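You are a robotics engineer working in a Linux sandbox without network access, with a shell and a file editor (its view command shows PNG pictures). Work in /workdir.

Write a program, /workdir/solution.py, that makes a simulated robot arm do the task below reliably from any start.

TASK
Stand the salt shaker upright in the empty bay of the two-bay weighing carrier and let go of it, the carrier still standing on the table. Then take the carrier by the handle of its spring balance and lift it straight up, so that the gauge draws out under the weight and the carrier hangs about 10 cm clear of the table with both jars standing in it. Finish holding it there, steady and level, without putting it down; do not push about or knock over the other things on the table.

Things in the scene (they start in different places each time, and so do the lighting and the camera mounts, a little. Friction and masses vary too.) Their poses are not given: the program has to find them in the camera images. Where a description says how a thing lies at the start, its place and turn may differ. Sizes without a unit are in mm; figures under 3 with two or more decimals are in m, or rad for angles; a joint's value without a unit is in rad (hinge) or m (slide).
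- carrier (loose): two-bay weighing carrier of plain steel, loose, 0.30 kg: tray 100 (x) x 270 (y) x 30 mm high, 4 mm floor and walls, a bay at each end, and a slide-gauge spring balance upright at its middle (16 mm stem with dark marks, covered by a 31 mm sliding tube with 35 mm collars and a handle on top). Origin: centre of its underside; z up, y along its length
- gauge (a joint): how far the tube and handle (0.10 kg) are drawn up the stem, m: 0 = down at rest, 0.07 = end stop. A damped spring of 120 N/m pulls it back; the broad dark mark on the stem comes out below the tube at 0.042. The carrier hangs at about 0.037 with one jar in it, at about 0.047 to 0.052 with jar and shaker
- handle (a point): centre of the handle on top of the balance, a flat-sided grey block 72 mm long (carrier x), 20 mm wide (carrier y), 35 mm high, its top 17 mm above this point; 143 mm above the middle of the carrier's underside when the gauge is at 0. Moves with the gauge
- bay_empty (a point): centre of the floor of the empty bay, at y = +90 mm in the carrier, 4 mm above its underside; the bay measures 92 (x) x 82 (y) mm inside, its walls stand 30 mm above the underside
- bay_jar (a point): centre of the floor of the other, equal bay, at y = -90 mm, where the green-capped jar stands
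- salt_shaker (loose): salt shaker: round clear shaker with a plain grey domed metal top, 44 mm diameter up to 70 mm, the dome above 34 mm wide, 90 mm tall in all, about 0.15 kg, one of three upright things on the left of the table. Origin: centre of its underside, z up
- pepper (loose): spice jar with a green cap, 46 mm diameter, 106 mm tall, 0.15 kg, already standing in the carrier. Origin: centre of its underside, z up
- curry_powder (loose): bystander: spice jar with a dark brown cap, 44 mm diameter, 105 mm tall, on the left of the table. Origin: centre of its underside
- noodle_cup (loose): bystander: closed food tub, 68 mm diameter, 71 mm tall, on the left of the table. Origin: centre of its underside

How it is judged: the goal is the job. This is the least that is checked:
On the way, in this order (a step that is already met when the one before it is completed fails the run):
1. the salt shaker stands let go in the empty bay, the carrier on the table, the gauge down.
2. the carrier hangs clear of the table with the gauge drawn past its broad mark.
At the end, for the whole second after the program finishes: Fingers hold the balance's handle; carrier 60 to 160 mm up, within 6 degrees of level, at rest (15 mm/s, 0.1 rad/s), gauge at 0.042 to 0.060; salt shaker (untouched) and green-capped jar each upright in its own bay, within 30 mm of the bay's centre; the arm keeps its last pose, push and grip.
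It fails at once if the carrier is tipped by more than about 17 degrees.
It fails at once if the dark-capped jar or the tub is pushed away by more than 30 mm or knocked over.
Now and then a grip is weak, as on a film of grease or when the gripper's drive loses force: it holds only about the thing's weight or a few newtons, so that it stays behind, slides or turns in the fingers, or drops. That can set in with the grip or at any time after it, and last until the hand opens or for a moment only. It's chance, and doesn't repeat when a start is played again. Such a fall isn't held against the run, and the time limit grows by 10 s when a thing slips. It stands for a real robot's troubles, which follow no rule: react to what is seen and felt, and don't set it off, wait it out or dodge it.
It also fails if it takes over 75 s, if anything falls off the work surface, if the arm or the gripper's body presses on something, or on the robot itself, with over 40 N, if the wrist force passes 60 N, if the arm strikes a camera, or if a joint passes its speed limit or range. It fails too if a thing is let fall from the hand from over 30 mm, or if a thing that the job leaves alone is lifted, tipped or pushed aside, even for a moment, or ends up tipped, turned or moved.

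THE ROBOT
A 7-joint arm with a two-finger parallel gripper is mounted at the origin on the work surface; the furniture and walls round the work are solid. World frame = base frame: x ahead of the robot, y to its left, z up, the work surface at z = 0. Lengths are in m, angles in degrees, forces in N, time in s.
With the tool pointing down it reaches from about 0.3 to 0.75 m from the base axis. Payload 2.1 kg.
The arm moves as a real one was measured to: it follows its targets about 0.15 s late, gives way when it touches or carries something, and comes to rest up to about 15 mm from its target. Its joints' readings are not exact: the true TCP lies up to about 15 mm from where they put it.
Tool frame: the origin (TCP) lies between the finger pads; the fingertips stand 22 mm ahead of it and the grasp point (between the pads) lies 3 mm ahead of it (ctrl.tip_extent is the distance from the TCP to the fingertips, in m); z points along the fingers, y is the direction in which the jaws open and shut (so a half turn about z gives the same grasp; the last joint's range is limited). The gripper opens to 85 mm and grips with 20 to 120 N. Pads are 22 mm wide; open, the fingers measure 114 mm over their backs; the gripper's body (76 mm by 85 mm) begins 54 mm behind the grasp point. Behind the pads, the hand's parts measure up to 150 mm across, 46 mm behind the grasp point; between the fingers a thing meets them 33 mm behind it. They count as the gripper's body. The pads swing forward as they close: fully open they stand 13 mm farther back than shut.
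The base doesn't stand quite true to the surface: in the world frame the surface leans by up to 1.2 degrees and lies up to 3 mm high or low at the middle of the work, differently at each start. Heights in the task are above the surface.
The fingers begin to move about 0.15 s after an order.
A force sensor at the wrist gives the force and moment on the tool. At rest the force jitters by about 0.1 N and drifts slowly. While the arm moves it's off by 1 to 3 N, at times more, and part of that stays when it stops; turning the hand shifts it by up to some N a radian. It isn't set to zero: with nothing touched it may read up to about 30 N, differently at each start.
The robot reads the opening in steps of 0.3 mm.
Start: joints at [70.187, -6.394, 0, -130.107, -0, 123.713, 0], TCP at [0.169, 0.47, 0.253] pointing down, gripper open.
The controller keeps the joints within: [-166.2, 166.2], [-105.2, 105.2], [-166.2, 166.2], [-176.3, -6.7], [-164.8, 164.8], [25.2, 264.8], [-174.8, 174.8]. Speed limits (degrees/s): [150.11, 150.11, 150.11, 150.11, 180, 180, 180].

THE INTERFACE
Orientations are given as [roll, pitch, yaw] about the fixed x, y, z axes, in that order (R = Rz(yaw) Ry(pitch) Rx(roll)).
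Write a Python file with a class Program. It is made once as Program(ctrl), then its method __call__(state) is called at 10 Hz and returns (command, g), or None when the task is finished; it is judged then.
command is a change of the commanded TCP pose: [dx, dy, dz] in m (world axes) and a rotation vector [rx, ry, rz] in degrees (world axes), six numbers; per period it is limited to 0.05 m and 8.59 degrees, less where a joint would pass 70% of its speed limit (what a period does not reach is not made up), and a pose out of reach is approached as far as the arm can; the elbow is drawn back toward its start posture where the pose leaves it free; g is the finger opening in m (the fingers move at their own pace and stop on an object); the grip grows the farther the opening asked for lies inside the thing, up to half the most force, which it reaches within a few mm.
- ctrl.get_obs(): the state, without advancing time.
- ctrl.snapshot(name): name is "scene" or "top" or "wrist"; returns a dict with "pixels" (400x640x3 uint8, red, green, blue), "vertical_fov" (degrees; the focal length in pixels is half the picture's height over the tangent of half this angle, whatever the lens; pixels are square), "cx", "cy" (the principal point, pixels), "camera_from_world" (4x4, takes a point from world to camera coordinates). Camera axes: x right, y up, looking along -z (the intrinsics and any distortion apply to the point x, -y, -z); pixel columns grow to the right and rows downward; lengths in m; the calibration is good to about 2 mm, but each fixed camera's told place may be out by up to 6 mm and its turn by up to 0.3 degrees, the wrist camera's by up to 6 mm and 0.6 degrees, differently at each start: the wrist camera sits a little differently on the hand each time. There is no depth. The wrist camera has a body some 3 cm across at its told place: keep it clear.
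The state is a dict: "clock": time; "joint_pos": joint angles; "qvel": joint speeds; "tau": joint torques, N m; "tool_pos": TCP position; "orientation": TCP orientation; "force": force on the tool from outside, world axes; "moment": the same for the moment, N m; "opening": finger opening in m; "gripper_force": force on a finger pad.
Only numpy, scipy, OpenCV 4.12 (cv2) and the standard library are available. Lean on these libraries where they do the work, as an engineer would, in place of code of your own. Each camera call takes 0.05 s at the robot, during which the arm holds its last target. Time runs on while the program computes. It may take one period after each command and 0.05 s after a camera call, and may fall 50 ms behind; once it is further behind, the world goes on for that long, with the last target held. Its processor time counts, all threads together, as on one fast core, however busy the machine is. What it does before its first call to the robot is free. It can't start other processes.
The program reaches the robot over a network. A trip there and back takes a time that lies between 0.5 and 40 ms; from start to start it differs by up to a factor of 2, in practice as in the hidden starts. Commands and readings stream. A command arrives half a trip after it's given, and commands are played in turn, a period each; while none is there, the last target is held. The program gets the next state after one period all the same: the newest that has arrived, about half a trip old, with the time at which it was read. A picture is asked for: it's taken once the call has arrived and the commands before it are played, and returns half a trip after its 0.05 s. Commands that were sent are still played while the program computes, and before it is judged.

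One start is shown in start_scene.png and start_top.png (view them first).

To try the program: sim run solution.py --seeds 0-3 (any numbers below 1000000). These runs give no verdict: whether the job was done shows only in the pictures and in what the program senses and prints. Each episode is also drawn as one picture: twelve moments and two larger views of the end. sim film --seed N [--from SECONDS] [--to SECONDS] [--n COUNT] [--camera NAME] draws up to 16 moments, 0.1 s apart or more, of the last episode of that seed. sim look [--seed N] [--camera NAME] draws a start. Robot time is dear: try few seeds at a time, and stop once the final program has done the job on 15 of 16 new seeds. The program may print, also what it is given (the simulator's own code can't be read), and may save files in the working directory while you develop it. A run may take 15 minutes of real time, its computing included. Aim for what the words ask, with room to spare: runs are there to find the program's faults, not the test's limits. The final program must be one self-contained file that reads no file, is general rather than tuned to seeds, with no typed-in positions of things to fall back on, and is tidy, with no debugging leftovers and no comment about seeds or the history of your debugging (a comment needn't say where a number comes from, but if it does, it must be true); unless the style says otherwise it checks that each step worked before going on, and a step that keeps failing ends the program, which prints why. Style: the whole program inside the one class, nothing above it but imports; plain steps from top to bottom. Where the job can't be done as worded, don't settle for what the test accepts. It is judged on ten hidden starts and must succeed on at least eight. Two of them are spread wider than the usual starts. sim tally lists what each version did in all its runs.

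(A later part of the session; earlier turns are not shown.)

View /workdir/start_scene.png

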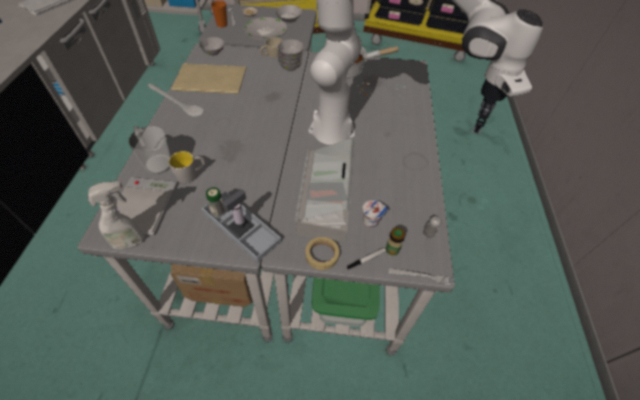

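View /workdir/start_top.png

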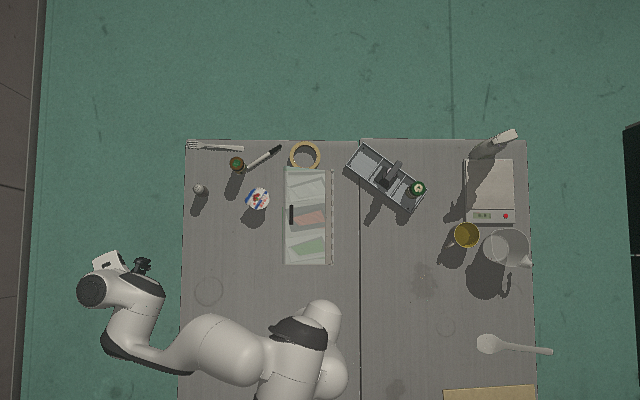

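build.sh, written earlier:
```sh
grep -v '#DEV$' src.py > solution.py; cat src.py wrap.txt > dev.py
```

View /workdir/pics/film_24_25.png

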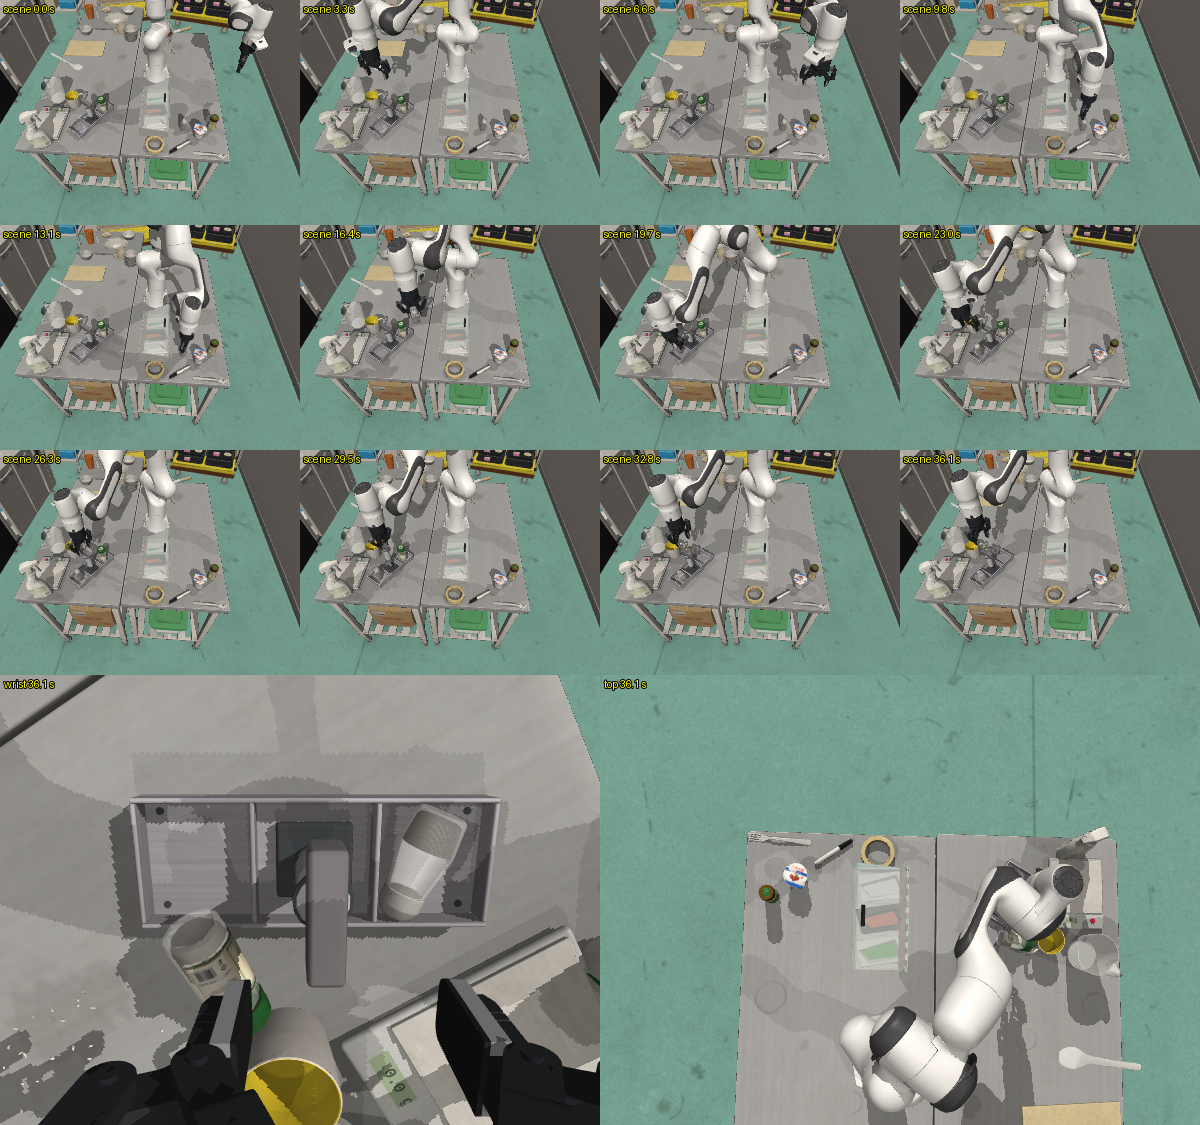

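```bash
cd /workdir; cat solution.py; grep -n -i -e dbg -e seed -e DEV solution.py; awk 'length>120' solution.py | wc -l
```

```text
import cv2
import numpy as np
from scipy import ndimage, optimize
from scipy.spatial import cKDTree
from scipy.spatial.transform import Rotation


class Program:
    """Stands the salt shaker in the carrier's empty bay, then lifts the carrier by its handle.

    The steps are generators that yield one command a period. A carrier pose is a turn R and an
    origin p; the shaker's place is that of the middle hole in its dome. Units are m, degrees and N.
    """

    SHAKER_TOP = 0.090                     # height of the holes
    HOLE_RING = 0.006                      # radius of the ring of six holes
    SHAKER_GRIP = 0.027                    # TCP below the holes when gripping
    BAY = np.array([0.0, 0.090, 0.004])    # floor of the empty bay, in the carrier
    HANDLE_TOP = 0.160
    HANDLE_GRIP = 0.150                    # TCP above the carrier's underside when gripping
    GAUGE = 0.050                          # draw of the gauge under the full load
    HANG = 0.100                           # final height of the carrier
    TRAVEL_Z = 0.31                        # TCP height at which the held shaker clears the box's open lid
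    LOOK_Z = 0.35                          # TCP height for overviews
    WRIST_CAMERA = np.array([-0.075, 0.018])   # along the tool's x and y
    OPEN = 0.085
    TRIES = 4

    def __init__(self, ctrl):
        self.ctrl = ctrl
        self.job = self.steps()

    def __call__(self, state):
        self.state = state
        try:
            return next(self.job, None)
        except RuntimeError as why:
            print("Stopped:", why)
            return None

    # ---------------------------------------------------------------- the job

    def steps(self):
        self.start_tracking()
        self.mount_shift = self.calibrate_wrist_camera()

        # 1. Find the carrier.
        yield from self.survey_carrier()

        # 2. Find the shaker and stand it in the empty bay.
        places = [(0.43, 0.27), (0.52, 0.30), (0.33, 0.27)]
        for _ in range(self.TRIES):
            shaker, view = yield from self.seek_shaker(places)
            placed = (self.in_bay(shaker, self.R, self.p)
                      or (yield from self.pick_shaker(shaker, view)) and (yield from self.place_shaker()))
            if placed and (yield from self.check_bay()):
                break
            places = [self.state["tool_pos"][:2], self.p[:2]] + places
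        else:
            raise RuntimeError("could not stand the shaker in the bay")

        # 3. Take the handle and lift the carrier.
        for _ in range(self.TRIES):
            if (yield from self.grip_handle()) and (yield from self.lift_carrier()):
                return
            yield from self.put_carrier_back()
            if not (yield from self.check_bay()):
                raise RuntimeError("the shaker no longer stands in its bay")
        raise RuntimeError("could not keep hold of the handle")

    def survey_carrier(self):
        """Find the carrier roughly with the top camera, then from above with the wrist camera."""
        for _ in range(self.TRIES):
            self.top = self.camera(self.ctrl.snapshot("top"))
            self.R, self.p, score = self.locate_carrier(self.top)
            if score > 0.15:
                break
        else:
            raise RuntimeError("the top camera shows no carrier")
        for yaw in (-15, 15, -45):
            yield from self.move([*self.p[:2], self.LOOK_Z], yaw, bow=0.08, settle=4)
            if self.update_carrier(self.look(), 0.048, 0.024):
                return
        raise RuntimeError("the wrist camera shows no carrier")

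    def seek_shaker(self, places):
        """Look down on one place after another until the standing shaker is seen."""
        self.opening = self.OPEN
        yield from self.rise(self.TRAVEL_Z)
        for height in (self.LOOK_Z, self.LOOK_Z - 0.06):
            for place in places:
                yield from self.move([*place, height], 0, settle=4)
                view = self.look()
                shaker = self.find_shaker(view, self.SHAKER_TOP)
                if shaker is not None and abs(shaker[2] - self.SHAKER_TOP) < 0.04:
                    return shaker, view
        raise RuntimeError("no standing shaker is to be seen")

    def pick_shaker(self, shaker, view):
        """Grip the shaker and raise it to travel height. False if it could not be held."""
        yaw = self.clearest_yaw(view, shaker)
        yield from self.move([*shaker[:2], self.TRAVEL_Z - 0.03], yaw, settle=0)
        for _ in range(self.TRIES):
            for height in (0.07, 0.015):
                yield from self.move(shaker + [0, 0, height], speed=0.2, settle=5)
                shaker = self.find_shaker(self.look(), shaker[2], near=shaker)
                if shaker is None:
                    return False
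            grip = shaker - [0, 0, self.SHAKER_GRIP]
            yield from self.move(grip, speed=0.07)
            yield from self.fingers(0.02)
            self.width = self.state["opening"]
            held = 0.030 < self.width < 0.050
            for height in (grip[2] + 0.02, self.TRAVEL_Z):
                held = (held and (yield from self.move([*grip[:2], height], speed=0.2, settle=2, unless=self.grip_failing))
                        and self.shaker_slide() < 0.005)
            if held:
                return True
            print("The grip on the shaker did not hold.")
            if self.hand_empty() and self.state["tool_pos"][2] > grip[2] + 0.06:
                return False
            yield from self.set_shaker_down(grip)
        raise RuntimeError("could not keep hold of the shaker")

    def place_shaker(self):
        """Carry the shaker to the empty bay, set it down and let go. False if it was lost on the way."""
        grip = self.BAY + [0, 0, self.SHAKER_TOP - self.SHAKER_GRIP]
        above = self.on_carrier(grip)
        if not ((yield from self.move([*above[:2], self.TRAVEL_Z], self.bay_yaw(), settle=0, unless=self.hand_empty))
                and (yield from self.move(above + [0, 0, 0.055], speed=0.2, settle=4, unless=self.hand_empty))):
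            print("The shaker slipped out of the hand.")
            return False
        if not any(self.update_carrier(self.look(), 0.018, 0.016, "end") for _ in range(2)):
            print("The bay is not clear to see from close by; going by the overview.")
        yield from self.set_shaker_down(self.on_carrier(grip))
        return True

    def set_shaker_down(self, grip):
        """Lower the shaker until it is felt to stand, near the TCP position grip, and let go."""
        if not self.hand_empty():
            grip = grip + [0, 0, self.shaker_slide()]
            if (yield from self.move(grip + [0, 0, 0.009], speed=0.15, settle=4, unless=self.hand_empty)):
                free = self.state["force"][2]
                while self.state["force"][2] < free + 2.5 and self.target[2] > grip[2] - 0.012 and not self.hand_empty():
                    yield self.tick(self.target - [0, 0, 0.0017], self.yaw, trim=False)
                self.target[2] += 0.003
        yield from self.fingers(0.078)
        yield from self.move(self.target + [0, 0, 0.05], speed=0.06, settle=0)

    def check_bay(self):
        """Go over the handle, ready to grip it, and tell whether the shaker stands in its bay."""
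        yield from self.rise(self.p[2] + self.HANDLE_TOP + 0.065)
        self.opening = 0.06
        for height in (0.075, 0.11):
            yield from self.move(self.on_carrier([0, 0, self.HANDLE_GRIP + height]), self.handle_yaw(), settle=4)
            view = self.look()
            if self.update_carrier(view, 0.036, 0.012) and self.shaker_stands(view, self.R, self.p):
                return True
        return False

    def grip_handle(self):
        """Aim from close by, with the hand square to the carrier, and close on the handle."""
        self.unloaded = self.state["force"][2]
        self.lean = self.R * Rotation.from_euler("z", -self.heading(self.R), degrees=True)
        yield from self.move(self.on_carrier([0, 0, self.HANDLE_GRIP + 0.035]), self.handle_yaw(), settle=5)
        if not self.update_carrier(self.look(), 0.009, 0.008):
            return False
        yield from self.move(self.on_carrier([0, 0, self.HANDLE_GRIP]), self.handle_yaw(), speed=0.07)
        self.unloaded = self.state["force"][2]
        yield from self.fingers(0.0)
        self.width = self.state["opening"]
        return 0.016 < self.width < 0.025

    def lift_carrier(self):
        """Lift the carrier just clear, then to full height, checking how it hangs. False if it slips."""
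        start, hand_z = self.target.copy(), self.state["tool_pos"][2]
        for clear, checks in ((0.015, 1), (self.HANG, 2)):
            if not (yield from self.move(start + [0, 0, self.GAUGE + clear], speed=0.07, settle=5, unless=self.grip_failing)):
                print("The grip on the handle gave way.")
                return False
            sags = []
            for _ in range(checks):
                yield from self.hold(4 if checks > 1 else 1)
                view, raised = self.look(), self.state["tool_pos"][2] - hand_z
                R, p, score = self.fit_carrier(view, self.R, self.p + [0, 0, raised - self.GAUGE], 0.009, 0.02, "tray")
                sags.append(raised - (p[2] - self.p[2]))
                tilt = np.degrees(np.arccos(min(1, R.as_matrix()[:, 2] @ self.R.as_matrix()[:, 2])))
                slid = sags[-1] > self.GAUGE + 0.011 or np.ptp(sags) > 0.003
                if slid or self.grip_failing() or self.load() < 4 or tilt > 4 or score < 0.22:
                    print("The carrier does not hang firmly in the hand.")
                    return False
        if not (self.shaker_stands(view, R, p) and self.jar_stands(view, R, p)):
            raise RuntimeError("the carrier hangs, but the two jars are not both seen standing in it")
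        print(f"Holding the carrier {p[2] - self.p[2]:.3f} m up, {tilt:.1f} degrees off level; it weighs {self.load():.1f} N.")
        return True

    def put_carrier_back(self):
        """Lower the hand for as long as it feels the carrier's weight, and let go."""
        rest, light = self.on_carrier([0, 0, self.HANDLE_GRIP])[2], 0
        while light < 3 and self.target[2] > rest and not self.hand_empty():
            light = light + 1 if self.load() < 2 else 0
            step = 0 if light else 0.010 if self.target[2] > rest + 0.07 else 0.003
            yield self.tick(self.target - [0, 0, step], self.yaw)
        yield from self.fingers(0.06)

    # ---------------------------------------------------------------- checks

    def load(self):
        """The weight that has come onto the hand since it went to the handle."""
        return self.unloaded - self.state["force"][2]

    def hand_empty(self):
        return self.state["opening"] < self.width - 0.010

    def grip_failing(self):
        return self.state["opening"] < self.width - 0.003 or self.state["gripper_force"] < 15

    def shaker_slide(self):
        """How far the shaker has slid down the fingers. Firmly held, its holes may be just out of view."""
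        held = self.state["tool_pos"] + [0, 0, self.SHAKER_GRIP]
        view = self.look()
        shaker = self.find_shaker(view, held[2] - 0.008, near=held, within=0.018)
        if shaker is None:
            return 0.0
        slide = self.SHAKER_GRIP - (shaker[2] - view["tool_pos"][2])
        return max(0.0, slide)

    def in_bay(self, shaker, R, p):
        offset = R.inv().apply(shaker - p) - self.BAY - [0, 0, self.SHAKER_TOP]
        return np.all(np.abs(offset) < [0.032, 0.028, 0.02])

    def shaker_stands(self, view, R, p):
        expected = p + R.apply(self.BAY + [0, 0, self.SHAKER_TOP])
        shaker = self.find_shaker(view, expected[2], near=expected)
        return shaker is not None and self.in_bay(shaker, R, p)

    def jar_stands(self, view, R, p):
        expected = p + R.apply([0, -self.BAY[1], 0.105])
        return np.linalg.norm(self.find_green_cap(view, expected[2]) - expected[:2]) < 0.035

    def update_carrier(self, view, reach, rise, part="whole"):
        """Fit the carrier in a wrist picture, and take over the pose if the fit is good."""
        R, p, score = self.fit_carrier(view, self.R, self.p, reach, rise, part)
        if score > 0.25:
            self.R, self.p = R, p
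        return score > 0.25

    # ---------------------------------------------------------------- where the hand goes

    def on_carrier(self, point):
        return self.p + self.R.apply(point)

    @staticmethod
    def heading(R):
        return R.as_euler("xyz", degrees=True)[2]

    @staticmethod
    def bearing(place):
        return np.degrees(np.arctan2(place[1], place[0]))

    def reachable_yaw(self, yaw, place, period):
        """The yaw, give or take whole periods, that the last joint can best take at that place."""
        bearing = self.bearing(place)
        return bearing + np.clip((yaw - bearing + period / 2) % period - period / 2, -160, 160)

    def bay_yaw(self):
        """Jaws across the carrier, the wrist camera on the side away from the balance.

        Far out on the right, where tall things stand, the camera is swung a little toward mid-table.
        """
        bay = self.on_carrier(self.BAY)
        yaws = self.reachable_yaw(self.heading(self.R) - 90 + np.array([0, -25, 25]), bay, 360)
        cameras = bay[:2] @ [1, 1j] + self.WRIST_CAMERA @ [1, -1j] * np.exp(1j * np.radians(yaws))
        return yaws[np.argmin(abs(cameras - 0.36))] if cameras[0].imag < -0.47 else yaws[0]

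    def handle_yaw(self):
        """Jaws on the handle's flat sides; once the hand is nearly there, it is not turned round."""
        turn = (self.heading(self.R) - self.yaw + 90) % 180 - 90
        if abs(turn) < 15 and abs(self.yaw - self.bearing(self.p)) < 140:
            return self.yaw + turn
        return self.reachable_yaw(self.heading(self.R), self.p, 180)

    def clearest_yaw(self, wrist, shaker):
        """The yaw that keeps the fingers and the wrist camera clear of the shaker's neighbours."""
        cell, half, slack = 0.003, 90, 16
        xy = shaker[:2] + cell * (np.dstack(np.indices((2 * half + 1,) * 2)) - half)
        plan = np.dstack([xy, np.full(xy.shape[:2], 0.085)])

        def plan_view(view):
            """Masks of the coloured things and of the box's faintly green glass lid."""
            uv = self.project(view, plan).astype(np.float32)
            over_red, over_blue = (cv2.remap(c, uv, None, cv2.INTER_LINEAR) for c in self.chroma(view))
            tint = over_red - np.median(over_red[abs(over_red) < 0.12])
            glass = ndimage.binary_opening((tint > 0.015) & (tint < 0.15), np.ones((7, 7)))
            return (over_red < -0.15) | (over_blue < -0.15), ndimage.grey_closing(glass, (41, 5))

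        # The top camera sees all the neighbours; matching it to the wrist camera removes their offset.
        coloured, glass = plan_view(self.top)
< truncated lines 299-351 >
...ain * error, -limit, limit)
        self.target, self.yaw = np.array(target, float), yaw
        self.history = self.history[1:] + [np.r_[target, yaw]]
        self.usual_force += 0.1 * (self.state["force"] - self.usual_force)
        position = self.target + self.trim[:3]
        attitude = Rotation.from_rotvec(self.trim[3:], degrees=True) * self.pointing_down(yaw)
        command = np.r_[position - self.sent[0], (attitude * self.sent[1].inv()).as_rotvec(degrees=True)]
        self.sent = position, attitude
        return command, self.opening

    def move(self, goal, yaw=None, speed=0.32, bow=0.0, settle=10, unless=None):
        """Move smoothly at a mean speed, then take up to settle periods to come to rest.

        The path is straight, or bowed away from the base. False if unless() cut the move short.
        """
        start = np.r_[self.target, self.yaw]
        goal = np.r_[goal, self.yaw if yaw is None else yaw]
        length = np.linalg.norm(goal[:3] - start[:3])

        def path(periods):
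            u = np.linspace(0, 1, periods + 1)[:, None]
            u = u * u * (3 - 2 * u)
            return start + u * (goal - start) + 4 * u * (1 - u) * [bow * length, 0, 0, 0]

        # The hand's turn and the first and last joints' turns each have a limit per period.
        draft = path(20)
        bearings = self.bearing(draft.T)
        turning = max(20 * np.abs(np.diff(angle)).max() / limit
                      for angle, limit in ((draft[:, 3], 8.0), (bearings, 9.0), (draft[:, 3] - bearings, 11.0)))
        periods = int(np.ceil(max(10 * length / speed, turning, 20 * np.sqrt(length), 3)))

        pushed = 0
        for k, pose in enumerate([*path(periods)[1:], *[goal] * settle]):
            if k > periods + 1 and np.linalg.norm(self.error(goal)[:3]) < 0.0015 and np.abs(self.state["qvel"]).max() < 2:
                break
            yield self.tick(pose[:3], pose[3])
            pushed = pushed + 1 if np.linalg.norm(self.state["force"] - self.usual_force) > 15 else 0
            if pushed > 1:
                yield self.tick(self.state["tool_pos"] + [0, 0, 0.01], self.yaw, trim=False)
                raise RuntimeError("the hand ran into something")
            if unless and unless():
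                return False
        return True

    def rise(self, height):
        if self.target[2] < height:
            yield from self.move([*self.target[:2], height], settle=0)

    def hold(self, periods):
        for _ in range(periods):
            yield self.tick(self.target, self.yaw, trim=False)

    def fingers(self, opening):
        """Order an opening and wait until the fingers have stopped."""
        self.opening = opening
        readings = []
        while len(readings) < 5 or (np.ptp(readings[-2:]) > 0.0005 and len(readings) < 25):
            yield from self.hold(1)
            readings.append(self.state["opening"])

    # ---------------------------------------------------------------- cameras

    def look(self):
        view = self.camera(self.ctrl.snapshot("wrist"), self.mount_shift)
        view["tool_pos"] = view["eye"] + (self.tool_in_camera + self.mount_shift) @ view["R"]
        return view

    def calibrate_wrist_camera(self):
        """The wrist camera's shift on its mount, from where the open fingertips show against the floor."""
        view = self.camera(self.ctrl.snapshot("wrist"))
        self.tool_in_camera = view["R"] @ self.state["tool_pos"] + view["t"]
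        nominal, depth = np.array([[243.2, 286.0], [506.3, 286.0]]), 0.143
        rgb = cv2.GaussianBlur(view["rgb"], (0, 0), 0.7).astype(float)
        green = rgb[..., 1] - 0.5 * rgb[..., 0]
        tips = []
        for (u, v), inner in zip(nominal.astype(int), (np.max, np.min)):
            window = green[v - 40:v + 45, u - 40:u + 40]
            finger = window < 0.72 * np.median(window[:8])
            row = np.argmax(finger[:-6].sum(1) >= 8)
            if row == 0 or not finger[row + 6].any():
                return np.zeros(3)
            tips.append([u - 40 + inner(np.flatnonzero(finger[row + 6])), v - 40 + row])

        def midpoint(pair):
            z = depth * np.ptp(nominal[:, 0]) / np.ptp(pair[:, 0])
            return z * np.r_[(pair.mean(0) - view["c"]) / view["f"], 1]

        shift = midpoint(np.array(tips)) - midpoint(nominal)
        return shift if np.linalg.norm(shift) < 0.014 else np.zeros(3)

    @staticmethod
    def camera(shot, shift=np.zeros(3)):
        """Picture with its intrinsics and pose, in OpenCV's camera axes."""
        f = shot["pixels"].shape[0] / 2 / np.tan(np.radians(shot["vertical_fov"]) / 2)
        pose = np.diag([1.0, -1.0, -1.0, 1.0]) @ shot["camera_from_world"]
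        R, t = pose[:3, :3], pose[:3, 3] + shift
        return {"rgb": shot["pixels"], "f": f, "c": np.array([shot["cx"], shot["cy"]]),
                "R": R, "t": t, "eye": -R.T @ t}

    @staticmethod
    def project(view, points):
        p = points @ view["R"].T + view["t"]
        return view["f"] * p[..., :2] / p[..., 2:] + view["c"]

    @staticmethod
    def on_plane(view, pixels, z):
        """Where the rays through the pixels meet the level plane at height z."""
        xy = (np.asarray(pixels, float) - view["c"]) / view["f"]
        rays = np.concatenate([xy, np.ones_like(xy[..., :1])], -1) @ view["R"]
        return view["eye"] + rays * (z - view["eye"][2]) / rays[..., 2:]

    @staticmethod
    def log_grey(view):
        return np.log(cv2.cvtColor(view["rgb"], cv2.COLOR_RGB2GRAY).astype(np.float32) + 8)

    @staticmethod
    def chroma(view):
        """Log ratios green/red and green/blue, relative to the grey table; shadows leave them unchanged."""
        rgb = np.log(cv2.GaussianBlur(view["rgb"].astype(np.float32), (0, 0), 1.0) + 4)
        ratios = rgb[..., 1:2] - rgb[..., ::2]
        sample = ratios[::4, ::4].reshape(-1, 2)
        cast = np.linalg.norm(sample, axis=1)
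        ratios -= np.median(sample[cast <= max(0.2, np.percentile(cast, 10))], axis=0)
        return ratios[..., 0], ratios[..., 1]

    # ---------------------------------------------------------------- finding the carrier

    def find_green_cap(self, view, z=0.105):
        """Centre of the greenest cap-sized patch at height z on the right of the table."""
        green = cv2.GaussianBlur(np.minimum(*self.chroma(view)), (0, 0), 0.012 * view["f"] / (view["eye"][2] - z))
        places = self.on_plane(view, np.dstack(np.indices(green.shape)[::-1]), z)[..., :2]
        x, y = places[..., 0], places[..., 1]
        green[(x < 0.15) | (x > 0.75) | (y > -0.08) | (y < -0.6)] = -np.inf
        return places[np.unravel_index(green.argmax(), green.shape)]

    def carrier_edges(self, spacing, part, eye=None):
        """Points on the edges of the "whole" carrier, its "tray" or its empty "end", and their directions.

        All is in the carrier's frame. Given the eye, the fine details that it can see are added.
        """
        def along_x(y, z, half=0.046):
            return (-half, y, z), (half, y, z)

        def along_y(x, z, half=0.131):
            return (x, -half, z), (x, half, z)

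        lines = []
        for s in (-1, 1):
            lines += [along_y(s * x, 0.03) for x in (0.046, 0.050)]
            lines += [along_x(s * y, 0.03) for y in (0.045, 0.049, 0.131, 0.135)]
            lines += [along_x(s * 0.03, 0.009, 0.027), along_y(s * 0.03, 0.009, 0.027)] * 2
            if part == "whole":
                z = self.HANDLE_TOP - 0.001
                lines += [along_x(s * 0.0095, z, 0.033), along_y(s * 0.0355, z, 0.007)] * 3
            if eye is not None:
                lines += [along_y(s * 0.046, 0.004)] * int(s * eye[0] < 0.046)
                lines += [along_y(s * 0.050, 0.0)] * int(s * eye[0] > 0.050)
                lines += [along_x(s * y, 0.004) for y in (0.045, 0.131) if s * eye[1] < y]
                lines += [along_x(s * y, z) for y, z in ((0.049, 0.004), (0.135, 0.0)) if s * eye[1] > y]
        points, along = [], []
        for a, b in np.array(lines):
            length = np.linalg.norm(b - a)
            n = max(2, int(length / spacing))
            points.append(np.linspace(a, b, n))
            along.append(np.tile((b - a) / length, (n, 1)))
        if eye is not None:
            angle = np.linspace(0, 2 * np.pi, int(0.12 / spacing), endpoint=False)
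            radial = np.stack([np.cos(angle), np.sin(angle), 0 * angle], 1)
            for rivet in [(x, y, 0.0045) for x in (-0.038, 0.038) for y in (-0.1205, 0.1205)]:
                points.append(rivet + 0.003 * radial)
                along.append(np.cross([0, 0, 1], radial))
        points, along = np.vstack(points), np.vstack(along)
        keep = points[:, 1] > (0.08 if part == "end" else -1)
        return points[keep], along[keep]

    def edge_field(self, view):
        """Edge directions as doubled angles, nearly regardless of contrast."""
        grey = self.log_grey(view)
        gx, gy = (cv2.Scharr(grey, cv2.CV_32F, *d, scale=1 / 32) for d in ((1, 0), (0, 1)))
        return np.dstack([gx * gx - gy * gy, 2 * gx * gy]) / (gx * gx + gy * gy + 0.02 ** 2)[..., None]

    def edge_score(self, view, field, edges, R, origins):
        """How well the edges match the picture, for one turn R and each of several origins."""
        points, along = R.apply(edges[0]), R.apply(edges[1])
        middle = origins.mean(0) + points
        d = self.project(view, middle + 0.001 * along) - self.project(view, middle)
        angle = 2 * np.arctan2(d[:, 1], d[:, 0])
        uv = self.project(view, origins[:, None] + points).astype(np.float32)
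        seen = cv2.remap(field, uv, None, cv2.INTER_LINEAR)
        return -(seen[..., 0] @ np.cos(angle) + seen[..., 1] @ np.sin(angle)) / len(angle)

    def search_carrier(self, view, field, edges, guesses, reach, step):
        """Best of the guessed (turn, origin) pairs, each tried on a level grid round its origin."""
        ticks = np.arange(-round(reach / step), round(reach / step) + 1) * step
        offsets = np.stack(np.meshgrid(ticks, ticks, 0), -1).reshape(-1, 3)
        scores = np.array([self.edge_score(view, field, edges, R, p + offsets) for R, p in guesses])
        i, j = np.unravel_index(scores.argmax(), scores.shape)
        return guesses[i][0], guesses[i][1] + offsets[j], scores[i, j]

    def locate_carrier(self, view):
        """Rough pose (turn, origin, score) from the top camera: the tray is swung round the green cap."""
        cap = np.r_[self.find_green_cap(view), 0]
        turns = [Rotation.from_euler("z", a, degrees=True) for a in range(0, 360, 3)]
        guesses = [(R, cap + R.apply([0, self.BAY[1], 0])) for R in turns]
        field = cv2.GaussianBlur(self.edge_field(view), (0, 0), 0.8)
        return self.search_carrier(view, field, self.carrier_edges(0.016, "whole"), guesses, 0.024, 0.004)

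    def fit_carrier(self, view, R, p, reach, rise, part="whole"):
        """Pose (turn, origin, score) from a wrist picture, within reach and rise of the given pose."""
        eye = R.inv().apply(view["eye"] - p)
        sparse, dense = (self.carrier_edges(spacing, part, eye) for spacing in (0.012, 0.005))
        field = self.edge_field(view)
        soft, sharp = (cv2.GaussianBlur(field, (0, 0), blur) for blur in (2.0, 1.0))

        span = 3 if reach < 0.03 else 12
        turns = [Rotation.from_euler("z", a, degrees=True) * R for a in np.arange(-span, span + 1, 1.5)]
        R, p, _ = self.search_carrier(view, soft, sparse, [(turn, p) for turn in turns], reach, 0.003)

        # The edges of rim and floor can pass for one another, so each height is searched on its own.
        turns = [Rotation.from_euler("z", a, degrees=True) * R for a in (-1, 0, 1)]
        ray = (p - view["eye"]) / (p - view["eye"])[2]
        starts = [self.search_carrier(view, sharp, sparse, [(turn, p + dz * ray) for turn in turns], 0.009, 0.0015)
                  for dz in np.arange(-rise, rise + 0.001, 0.004)]

        def polish(R, p, _):
            def pose(x):
                return Rotation.from_rotvec(0.01 * x[3:]) * R, p + 0.001 * x[:3]

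            def cost(x):
                turn, origin = pose(x)
                lean = turn.as_matrix()[2, :2] / np.radians(1.5)
                return 0.005 * lean @ lean - self.edge_score(view, sharp, dense, turn, origin[None])[0]

            best = optimize.minimize(cost, np.zeros(6), method="BFGS", options={"eps": 0.15, "maxiter": 15, "gtol": 1e-3})
            return *pose(best.x), -best.fun

        starts.sort(key=lambda start: -start[2])
        return max((polish(*start) for start in starts[:3]), key=lambda fit: fit[2])

    # ---------------------------------------------------------------- finding the shaker

    def find_shaker(self, view, top, near=None, within=0.045):
        """The middle one of the dome's seven holes, or None. Top is its rough height, near its rough place."""
        grey = cv2.GaussianBlur(self.log_grey(view), (0, 0), 0.6)
        size = 2 * round(0.25 * self.HOLE_RING * view["f"] / (view["eye"][2] - top)) + 3
        dark = cv2.morphologyEx(grey, cv2.MORPH_BLACKHAT, cv2.getStructuringElement(cv2.MORPH_ELLIPSE, (size + 2,) * 2))
        plain = cv2.blur(np.hypot(*self.chroma(view)), (9, 9)) < 0.25
        plain &= grey + dark > np.log(30)
        peak = dark == cv2.dilate(dark, np.ones((size - 2,) * 2))
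        rows, cols = np.nonzero(peak & plain & (dark > min(0.3, 0.024 * size)))
        if len(rows) < 5:
            return None
        weight, window = dark ** 3, (size - 2,) * 2
        sums = [cv2.blur(weight * k, window)[rows, cols] for k in (*np.indices(grey.shape)[::-1], 1)]
        spots = self.on_plane(view, np.stack(sums[:2], 1) / sums[2][:, None], top)[:, :2]

        # Each spot is tried as the middle of a hexagon, whose size then gives the distance.
        xy = spots @ [1, 1j]
        hexagon = np.r_[0, np.exp(1j * np.pi / 3 * np.arange(6))]
        needed = 6 if near is None else 5
        best, found = needed - 1.5, None
        for middle, group in zip(xy, cKDTree(spots).query_ball_point(spots, 2 * self.HOLE_RING)):
            if not needed <= len(group) <= 18 or (near is not None and abs(middle - near[:2] @ [1, 1j]) > within):
                continue
            around = xy[group] - middle
            for arm in around[abs(abs(around) / self.HOLE_RING - 1) < 0.3]:
                miss = abs(around[:, None] / arm - hexagon)
                hit = miss.min(0) < 0.25
                if hit.sum() < needed:
                    continue
                holes, model = around[miss.argmin(0)][hit], hexagon[hit]
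                scale, centre = np.polyfit(model, holes, 1)
                score = hit.sum() - 15 * np.std(holes / scale - model) - 0.1 * (len(group) - hit.sum())
                if score > best:
                    ray = np.array([(middle + centre).real, (middle + centre).imag, top]) - view["eye"]
                    best, found = score, view["eye"] + ray * self.HOLE_RING / abs(scale)
        return found
6
```

```bash
cd /workdir; python3 - <<'E'
s=open('src.py').read()
def rep(a,b):
    global s
    assert s.count(a)==1,a
    s=s.replace(a,b)
rep("near=None, within=0.045):","near=None, within=0.045, needed=6):")
rep("        needed = 6 if near is None else 5\n","")
rep("within=0.018)","within=0.018, needed=5)")
rep('''        places = [(0.43, 0.27), (0.52, 0.30), (0.33, 0.27)]
''','''        places = list(self.VIEWPOINTS)
''')
rep('''            placed = (self.in_bay(shaker, self.R, self.p)
                      or (yield from self.pick_shaker(shaker, view)) and (yield from self.place_shaker()))
''','''            placed = self.in_bay(shaker, self.R, self.p)
            if not placed and (yield from self.pick_shaker(shaker, view)):
                placed = yield from self.place_shaker()
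''')
rep("    WRIST_CAMERA = np.array([-0.075, 0.018])   # along the tool's x and y\n","""    VIEWPOINTS = ((0.43, 0.27), (0.52, 0.30), (0.33, 0.27))    # these overviews cover the left of the table
    MID_TABLE = 0.36                       # straight ahead of the base
    WRIST_CAMERA = np.array([-0.075, 0.018])                   # along the tool's x and y
""")
rep("abs(cameras - 0.36)","abs(cameras - self.MID_TABLE)")
rep(", bow=0.08","");rep(" bow=0.0,","")
rep("The path is straight, or bowed away from the base.","The path is straight, but a long one bows round the base.")
rep("[bow * length, 0, 0, 0]","[bow, 0, 0, 0]")
rep('''        length = np.linalg.norm(goal[:3] - start[:3])
''','''        length = np.linalg.norm(goal[:3] - start[:3])
        crosses = np.linalg.norm(goal[:2] - start[:2]) > 0.3
        bow = max(0, self.MID_TABLE - np.linalg.norm(start[:2] + goal[:2]) / 2) if crosses else 0
''')
rep('''                held = (held and (yield from self.move([*grip[:2], height], speed=0.2, settle=2, unless=self.grip_failing))
                        and self.shaker_slide() < 0.005)
''','''                if held:
                    risen = yield from self.move([*grip[:2], height], speed=0.2, settle=2, unless=self.grip_failing)
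                    held = risen and self.shaker_slide() < 0.005
''')
rep('''                free = self.state["force"][2]
                while self.state["force"][2] < free + 2.5 and self.target[2] > grip[2] - 0.012 and not self.hand_empty():
''','''                touch, lowest = self.state["force"][2] + 2.5, grip[2] - 0.012
                while self.state["force"][2] < touch and self.target[2] > lowest and not self.hand_empty():
''')
rep('''            if not (yield from self.move(start + [0, 0, self.GAUGE + clear], speed=0.07, settle=5, unless=self.grip_failing)):
''','''            goal = start + [0, 0, self.GAUGE + clear]
            if not (yield from self.move(goal, speed=0.07, settle=5, unless=self.grip_failing)):
''')
rep('''m up, {tilt:.1f} degrees off level; it weighs {self.load():.1f} N.")''','''m up, {tilt:.1f} degrees off level, "
              f"gauge near {sags[-1]:.3f} m, load {self.load():.1f} N.")''')
rep('''            if k > periods + 1 and np.linalg.norm(self.error(goal)[:3]) < 0.0015 and np.abs(self.state["qvel"]).max() < 2:
''','''            still = np.abs(self.state["qvel"]).max() < 2
            if k > periods + 1 and still and np.linalg.norm(self.error(goal)[:3]) < 0.0015:
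''')
rep('''            best = optimize.minimize(cost, np.zeros(6), method="BFGS", options={"eps": 0.15, "maxiter": 15, "gtol": 1e-3})
''','''            options = {"eps": 0.15, "maxiter": 15, "gtol": 1e-3}
            best = optimize.minimize(cost, np.zeros(6), method="BFGS", options=options)
''')
open('src.py','w').write(s)
E
sh build.sh; awk 'length>120' solution.py; sim run solution.py --seeds 500-507
```

```text
seed 500: ran (33.01 s, 1.37 s of it while the program computed)
  peaks (forces smoothed over 0.04 s; joint_speed as a share of its limit): {'wrist_N': 7.99, 'joint_speed': 0.46}
  printed:
    Holding the carrier 0.102 m up, 0.0 degrees off level, gauge near 0.050 m, load 7.3 N.
seed 501: ran (32.9 s, 1.38 s of it while the program computed)
  peaks (forces smoothed over 0.04 s; joint_speed as a share of its limit): {'wrist_N': 8.4, 'joint_speed': 0.47}
  printed:
    Holding the carrier 0.103 m up, 0.5 degrees off level, gauge near 0.048 m, load 7.3 N.
seed 502: ran (34.28 s, 1.49 s of it while the program computed)
  peaks (forces smoothed over 0.04 s; joint_speed as a share of its limit): {'wrist_N': 7.8, 'joint_speed': 0.46}
  printed:
    Holding the carrier 0.100 m up, 0.4 degrees off level, gauge near 0.051 m, load 7.3 N.
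seed 503: ran (34.51 s, 1.45 s of it while the program computed)
  peaks (forces smoothed over 0.04 s; joint_speed as a share of its limit): {'wrist_N': 8.04, 'joint_speed': 0.52}
  printed:
    Holding the carrier 0.101 m up, 0.2 degrees off level, gauge near 0.050 m, load 7.6 N.
seed 504: ran (32.12 s, 1.6 s of it while the program computed)
  peaks (forces smoothed over 0.04 s; joint_speed as a share of its limit): {'wrist_N': 8.01, 'joint_speed': 0.46}
  printed:
    Holding the carrier 0.101 m up, 0.3 degrees off level, gauge near 0.050 m, load 6.9 N.
seed 505: ran (34.54 s, 1.57 s of it while the program computed)
  peaks (forces smoothed over 0.04 s; joint_speed as a share of its limit): {'wrist_N': 8.52, 'joint_speed': 0.48}
  printed:
    Holding the carrier 0.101 m up, 0.1 degrees off level, gauge near 0.050 m, load 7.3 N.
seed 506: ran (32.98 s, 1.45 s of it while the program computed)
  peaks (forces smoothed over 0.04 s; joint_speed as a share of its limit): {'wrist_N': 9.67, 'joint_speed': 0.45}
  printed:
    Holding the carrier 0.102 m up, 0.3 degrees off level, gauge near 0.049 m, load 7.0 N.
seed 507: ran (33.33 s, 1.46 s of it while the program computed)
  peaks (forces smoothed over 0.04 s; joint_speed as a share of its limit): {'wrist_N': 8.36, 'joint_speed': 0.48}
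  printed:
    Holding the carrier 0.102 m up, 0.5 degrees off level, gauge near 0.050 m, load 7.2 N.
seed 500 drawn, picture: /workdir/pics/film_32_500.png
seed 501 drawn, picture: /workdir/pics/film_32_501.png
seed 502 drawn, picture: /workdir/pics/film_32_502.png
seed 503 drawn, picture: /workdir/pics/film_32_503.png
seed 504 drawn, picture: /workdir/pics/film_32_504.png
seed 505 drawn, picture: /workdir/pics/film_32_505.png
seed 506 drawn, picture: /workdir/pics/film_32_506.png
seed 507 drawn, picture: /workdir/pics/film_32_507.png
8 run
```

```bash
cd /workdir; sim run solution.py --seeds 508-515; sim tally; python3 -c "
import cv2,numpy as np,glob
fs=[sorted(glob.glob(f'pics/film_*_{s}.png'))[-1] for s in range(500,516)]
for k,n in ((0,'m.png'),(8,'m2.png')):
    c=[]
    for f in fs[k:k+8]:
        i=cv2.imread(f);r=lambda x:cv2.resize(x,(400,300),interpolation=cv2.INTER_CUBIC)
        c.append(np.hstack([r(i[20:190,10:250]),r(i[470:640,910:1150]),r(i[675:,:600])[:,40:360]]))
    cv2.imwrite(n,np.vstack([np.hstack(c[j:j+2]) for j in range(0,8,2)]))
"
```

View /workdir/m.png

View /workdir/m2.png

```text
seed 508: ran (33.94 s, 1.29 s of it while the program computed)
  peaks (forces smoothed over 0.04 s; joint_speed as a share of its limit): {'wrist_N': 13.19, 'joint_speed': 0.47}
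  printed:
    Holding the carrier 0.105 m up, 0.0 degrees off level, gauge near 0.046 m, load 6.9 N.
seed 509: ran (33.68 s, 1.43 s of it while the program computed)
  peaks (forces smoothed over 0.04 s; joint_speed as a share of its limit): {'wrist_N': 7.48, 'joint_speed': 0.48}
  printed:
    Holding the carrier 0.103 m up, 0.3 degrees off level, gauge near 0.048 m, load 7.1 N.
seed 510: ran (34.49 s, 1.38 s of it while the program computed)
  peaks (forces smoothed over 0.04 s; joint_speed as a share of its limit): {'wrist_N': 7.35, 'joint_speed': 0.48}
  printed:
    Holding the carrier 0.104 m up, 0.8 degrees off level, gauge near 0.047 m, load 6.7 N.
seed 511: ran (34.48 s, 1.54 s of it while the program computed)
  peaks (forces smoothed over 0.04 s; joint_speed as a share of its limit): {'wrist_N': 7.37, 'joint_speed': 0.48}
  printed:
    Holding the carrier 0.104 m up, 0.1 degrees off level, gauge near 0.047 m, load 6.4 N.
seed 512: ran (33.57 s, 1.45 s of it while the program computed)
  peaks (forces smoothed over 0.04 s; joint_speed as a share of its limit): {'wrist_N': 7.77, 'joint_speed': 0.55}
  printed:
    Holding the carrier 0.100 m up, 0.7 degrees off level, gauge near 0.052 m, load 8.1 N.
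seed 513: ran (34.06 s, 1.44 s of it while the program computed)
  peaks (forces smoothed over 0.04 s; joint_speed as a share of its limit): {'wrist_N': 7.9, 'joint_speed': 0.44}
  printed:
    Holding the carrier 0.101 m up, 0.6 degrees off level, gauge near 0.050 m, load 7.2 N.
seed 514: ran (32.67 s, 1.52 s of it while the program computed)
  peaks (forces smoothed over 0.04 s; joint_speed as a share of its limit): {'wrist_N': 8.89, 'joint_speed': 0.47}
  printed:
    Holding the carrier 0.103 m up, 0.2 degrees off level, gauge near 0.047 m, load 7.5 N.
seed 515: ran (33.92 s, 1.6 s of it while the program computed)
  peaks (forces smoothed over 0.04 s; joint_speed as a share of its limit): {'wrist_N': 7.38, 'joint_speed': 0.45}
  printed:
    Holding the carrier 0.104 m up, 0.7 degrees off level, gauge near 0.046 m, load 6.5 N.
seed 508 drawn, picture: /workdir/pics/film_40_508.png
seed 509 drawn, picture: /workdir/pics/film_40_509.png
seed 510 drawn, picture: /workdir/pics/film_40_510.png
seed 511 drawn, picture: /workdir/pics/film_40_511.png
seed 512 drawn, picture: /workdir/pics/film_40_512.png
seed 513 drawn, picture: /workdir/pics/film_40_513.png
seed 514 drawn, picture: /workdir/pics/film_40_514.png
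seed 515 drawn, picture: /workdir/pics/film_40_515.png
8 run
version 1, probe0.py: 1 runs, on seeds 0; peak wrist force 0 N, highest fall 0 mm, largest shift of a thing to be left alone 0 mm
version 2, probe1.py: 3 runs, on seeds 0-2; peak wrist force 2 N, highest fall 0 mm, largest shift of a thing to be left alone 0 mm
version 3, dev.py: 2 runs, on seeds 0-1; peak wrist force 58 N, highest fall 0 mm, largest shift of a thing to be left alone 0 mm
version 4, dev.py: 4 runs, on seeds 1-4; peak wrist force 8 N, highest fall 0 mm, largest shift of a thing to be left alone 0 mm
version 5, dev.py: 8 runs, on seeds 5-12; peak wrist force 9 N, highest fall 0 mm, largest shift of a thing to be left alone 0 mm
version 6, inj_AD.py: 1 runs, on seeds 20; peak wrist force 23 N, highest fall 0 mm, largest shift of a thing to be left alone 0 mm
version 7, inj_BE.py: 1 runs, on seeds 21; peak wrist force 6 N, highest fall 130 mm, largest shift of a thing to be left alone 1 mm
version 8, inj_C.py: 1 runs, on seeds 22; peak wrist force 8 N, highest fall 44 mm, largest shift of a thing to be left alone 0 mm
version 9, inj_F.py: 1 runs, on seeds 23; peak wrist force 7 N, highest fall 187 mm, largest shift of a thing to be left alone 0 mm
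version 10, inj_BD.py: 1 runs, on seeds 24; peak wrist force 8 N, highest fall 6 mm, largest shift of a thing to be left alone 0 mm
version 11, inj_E.py: 1 runs, on seeds 25; peak wrist force 8 N, highest fall 62 mm, largest shift of a thing to be left alone 0 mm
version 12, solution.py as it stands: 16 runs, on seeds 500-515; peak wrist force 13 N, highest fall 0 mm, largest shift of a thing to be left alone 0 mm
```

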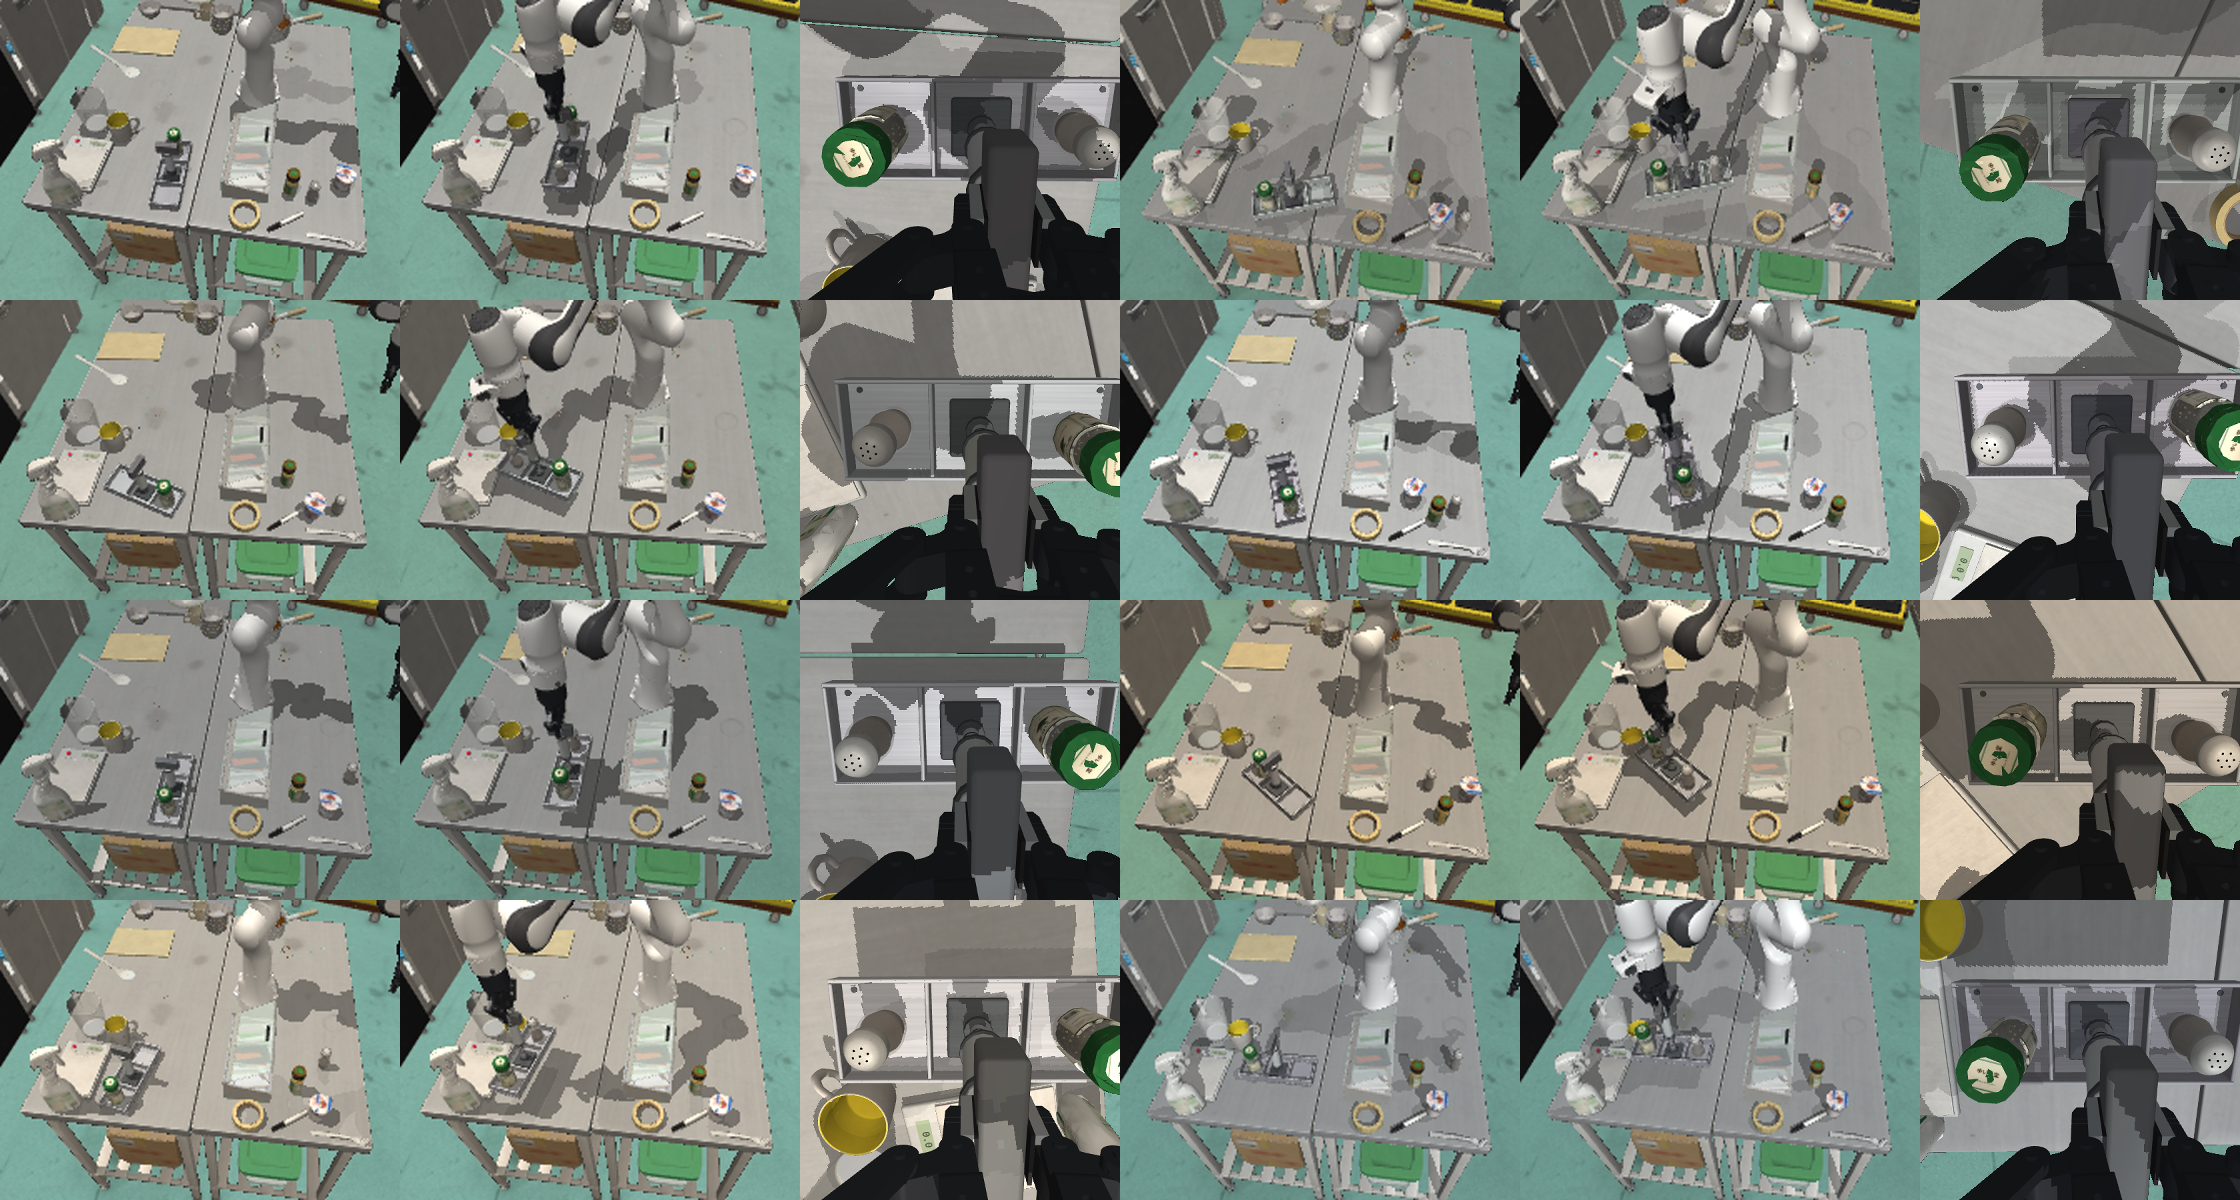

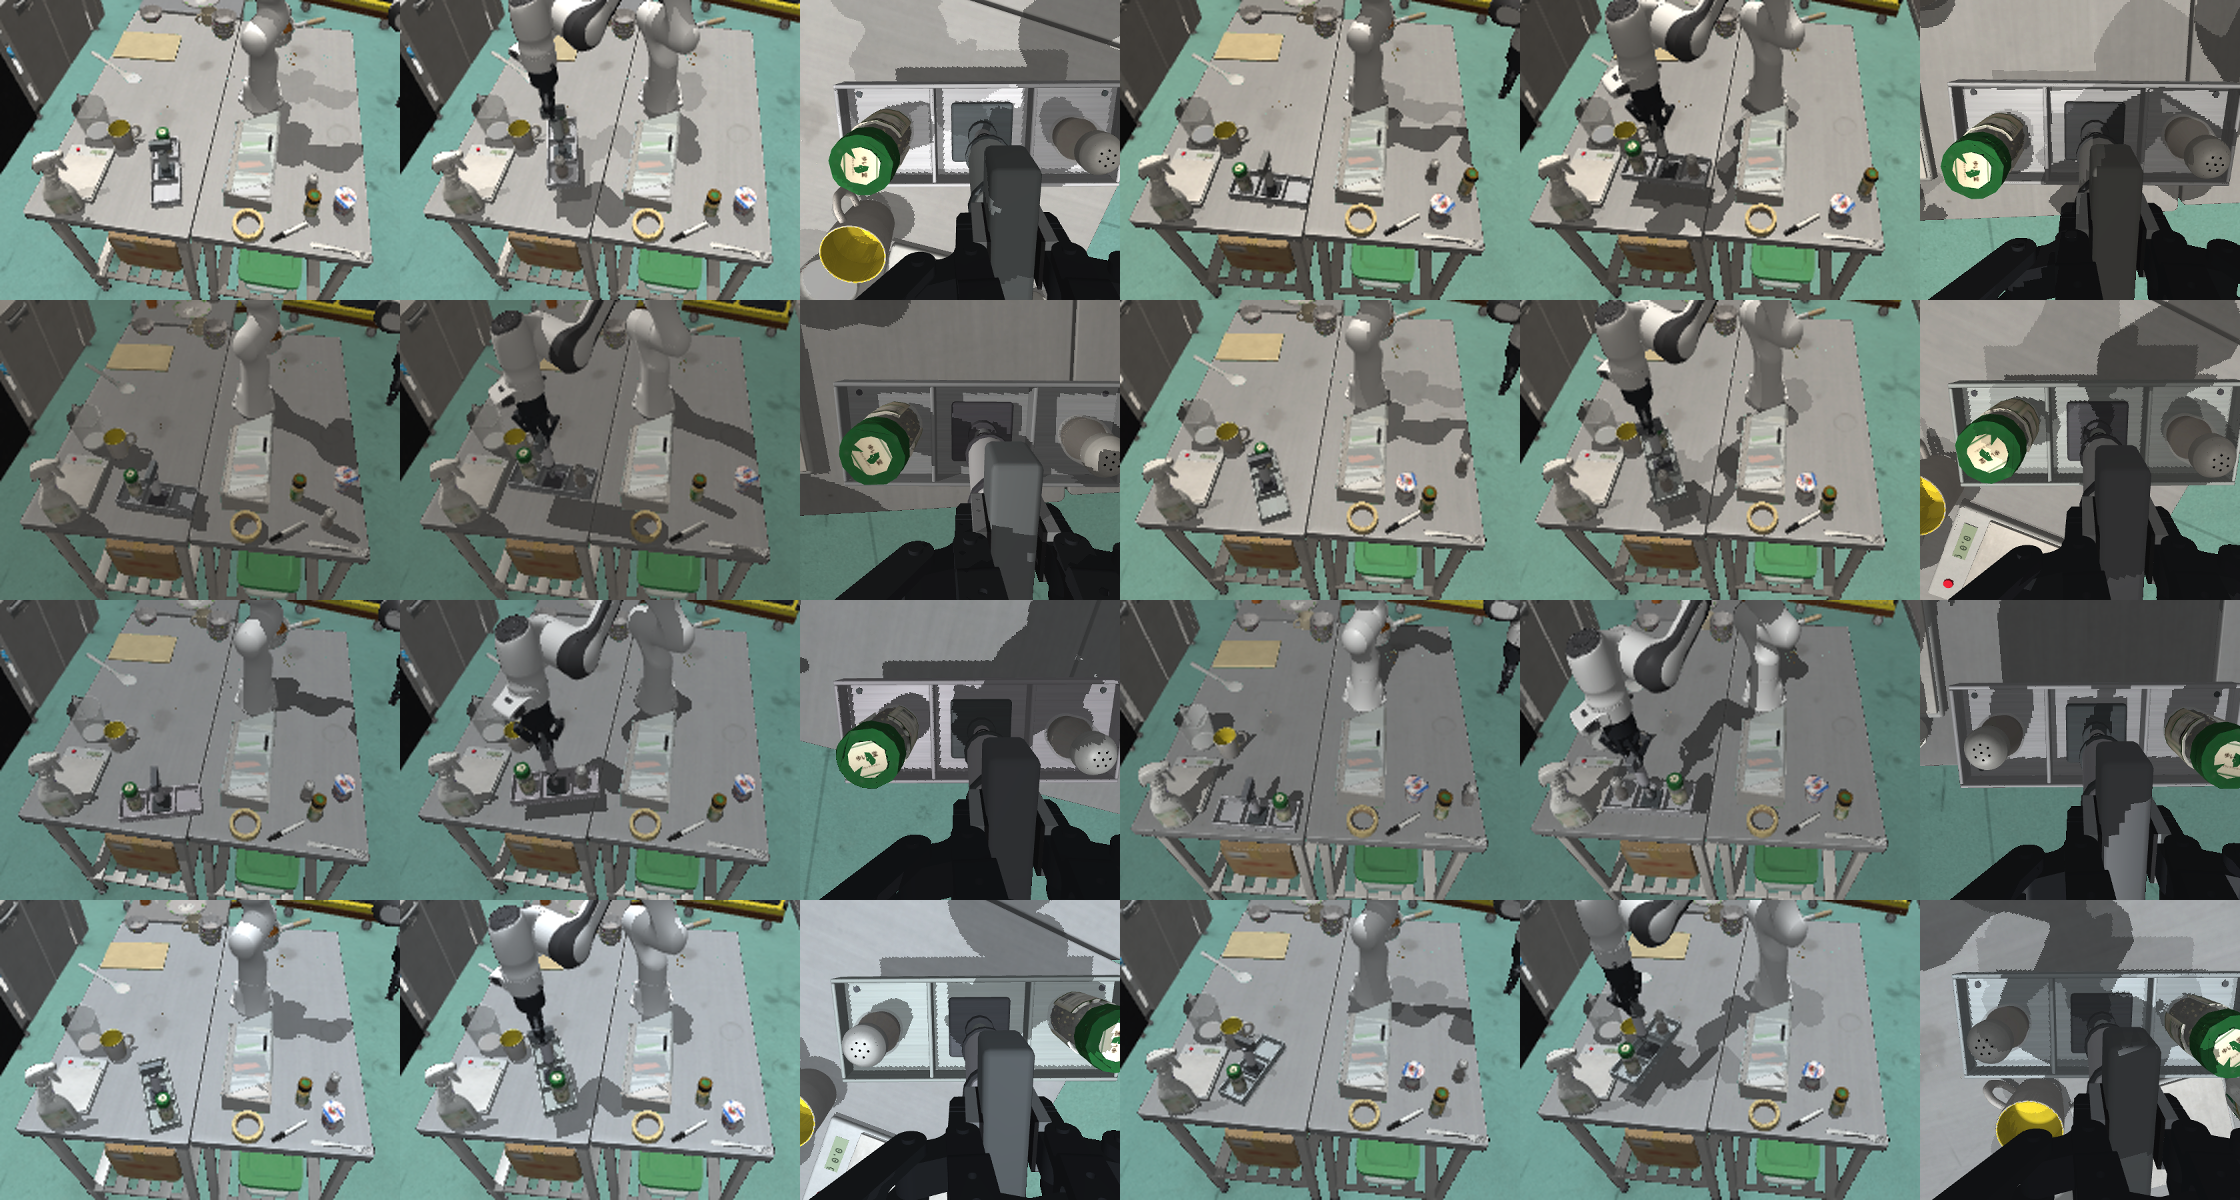

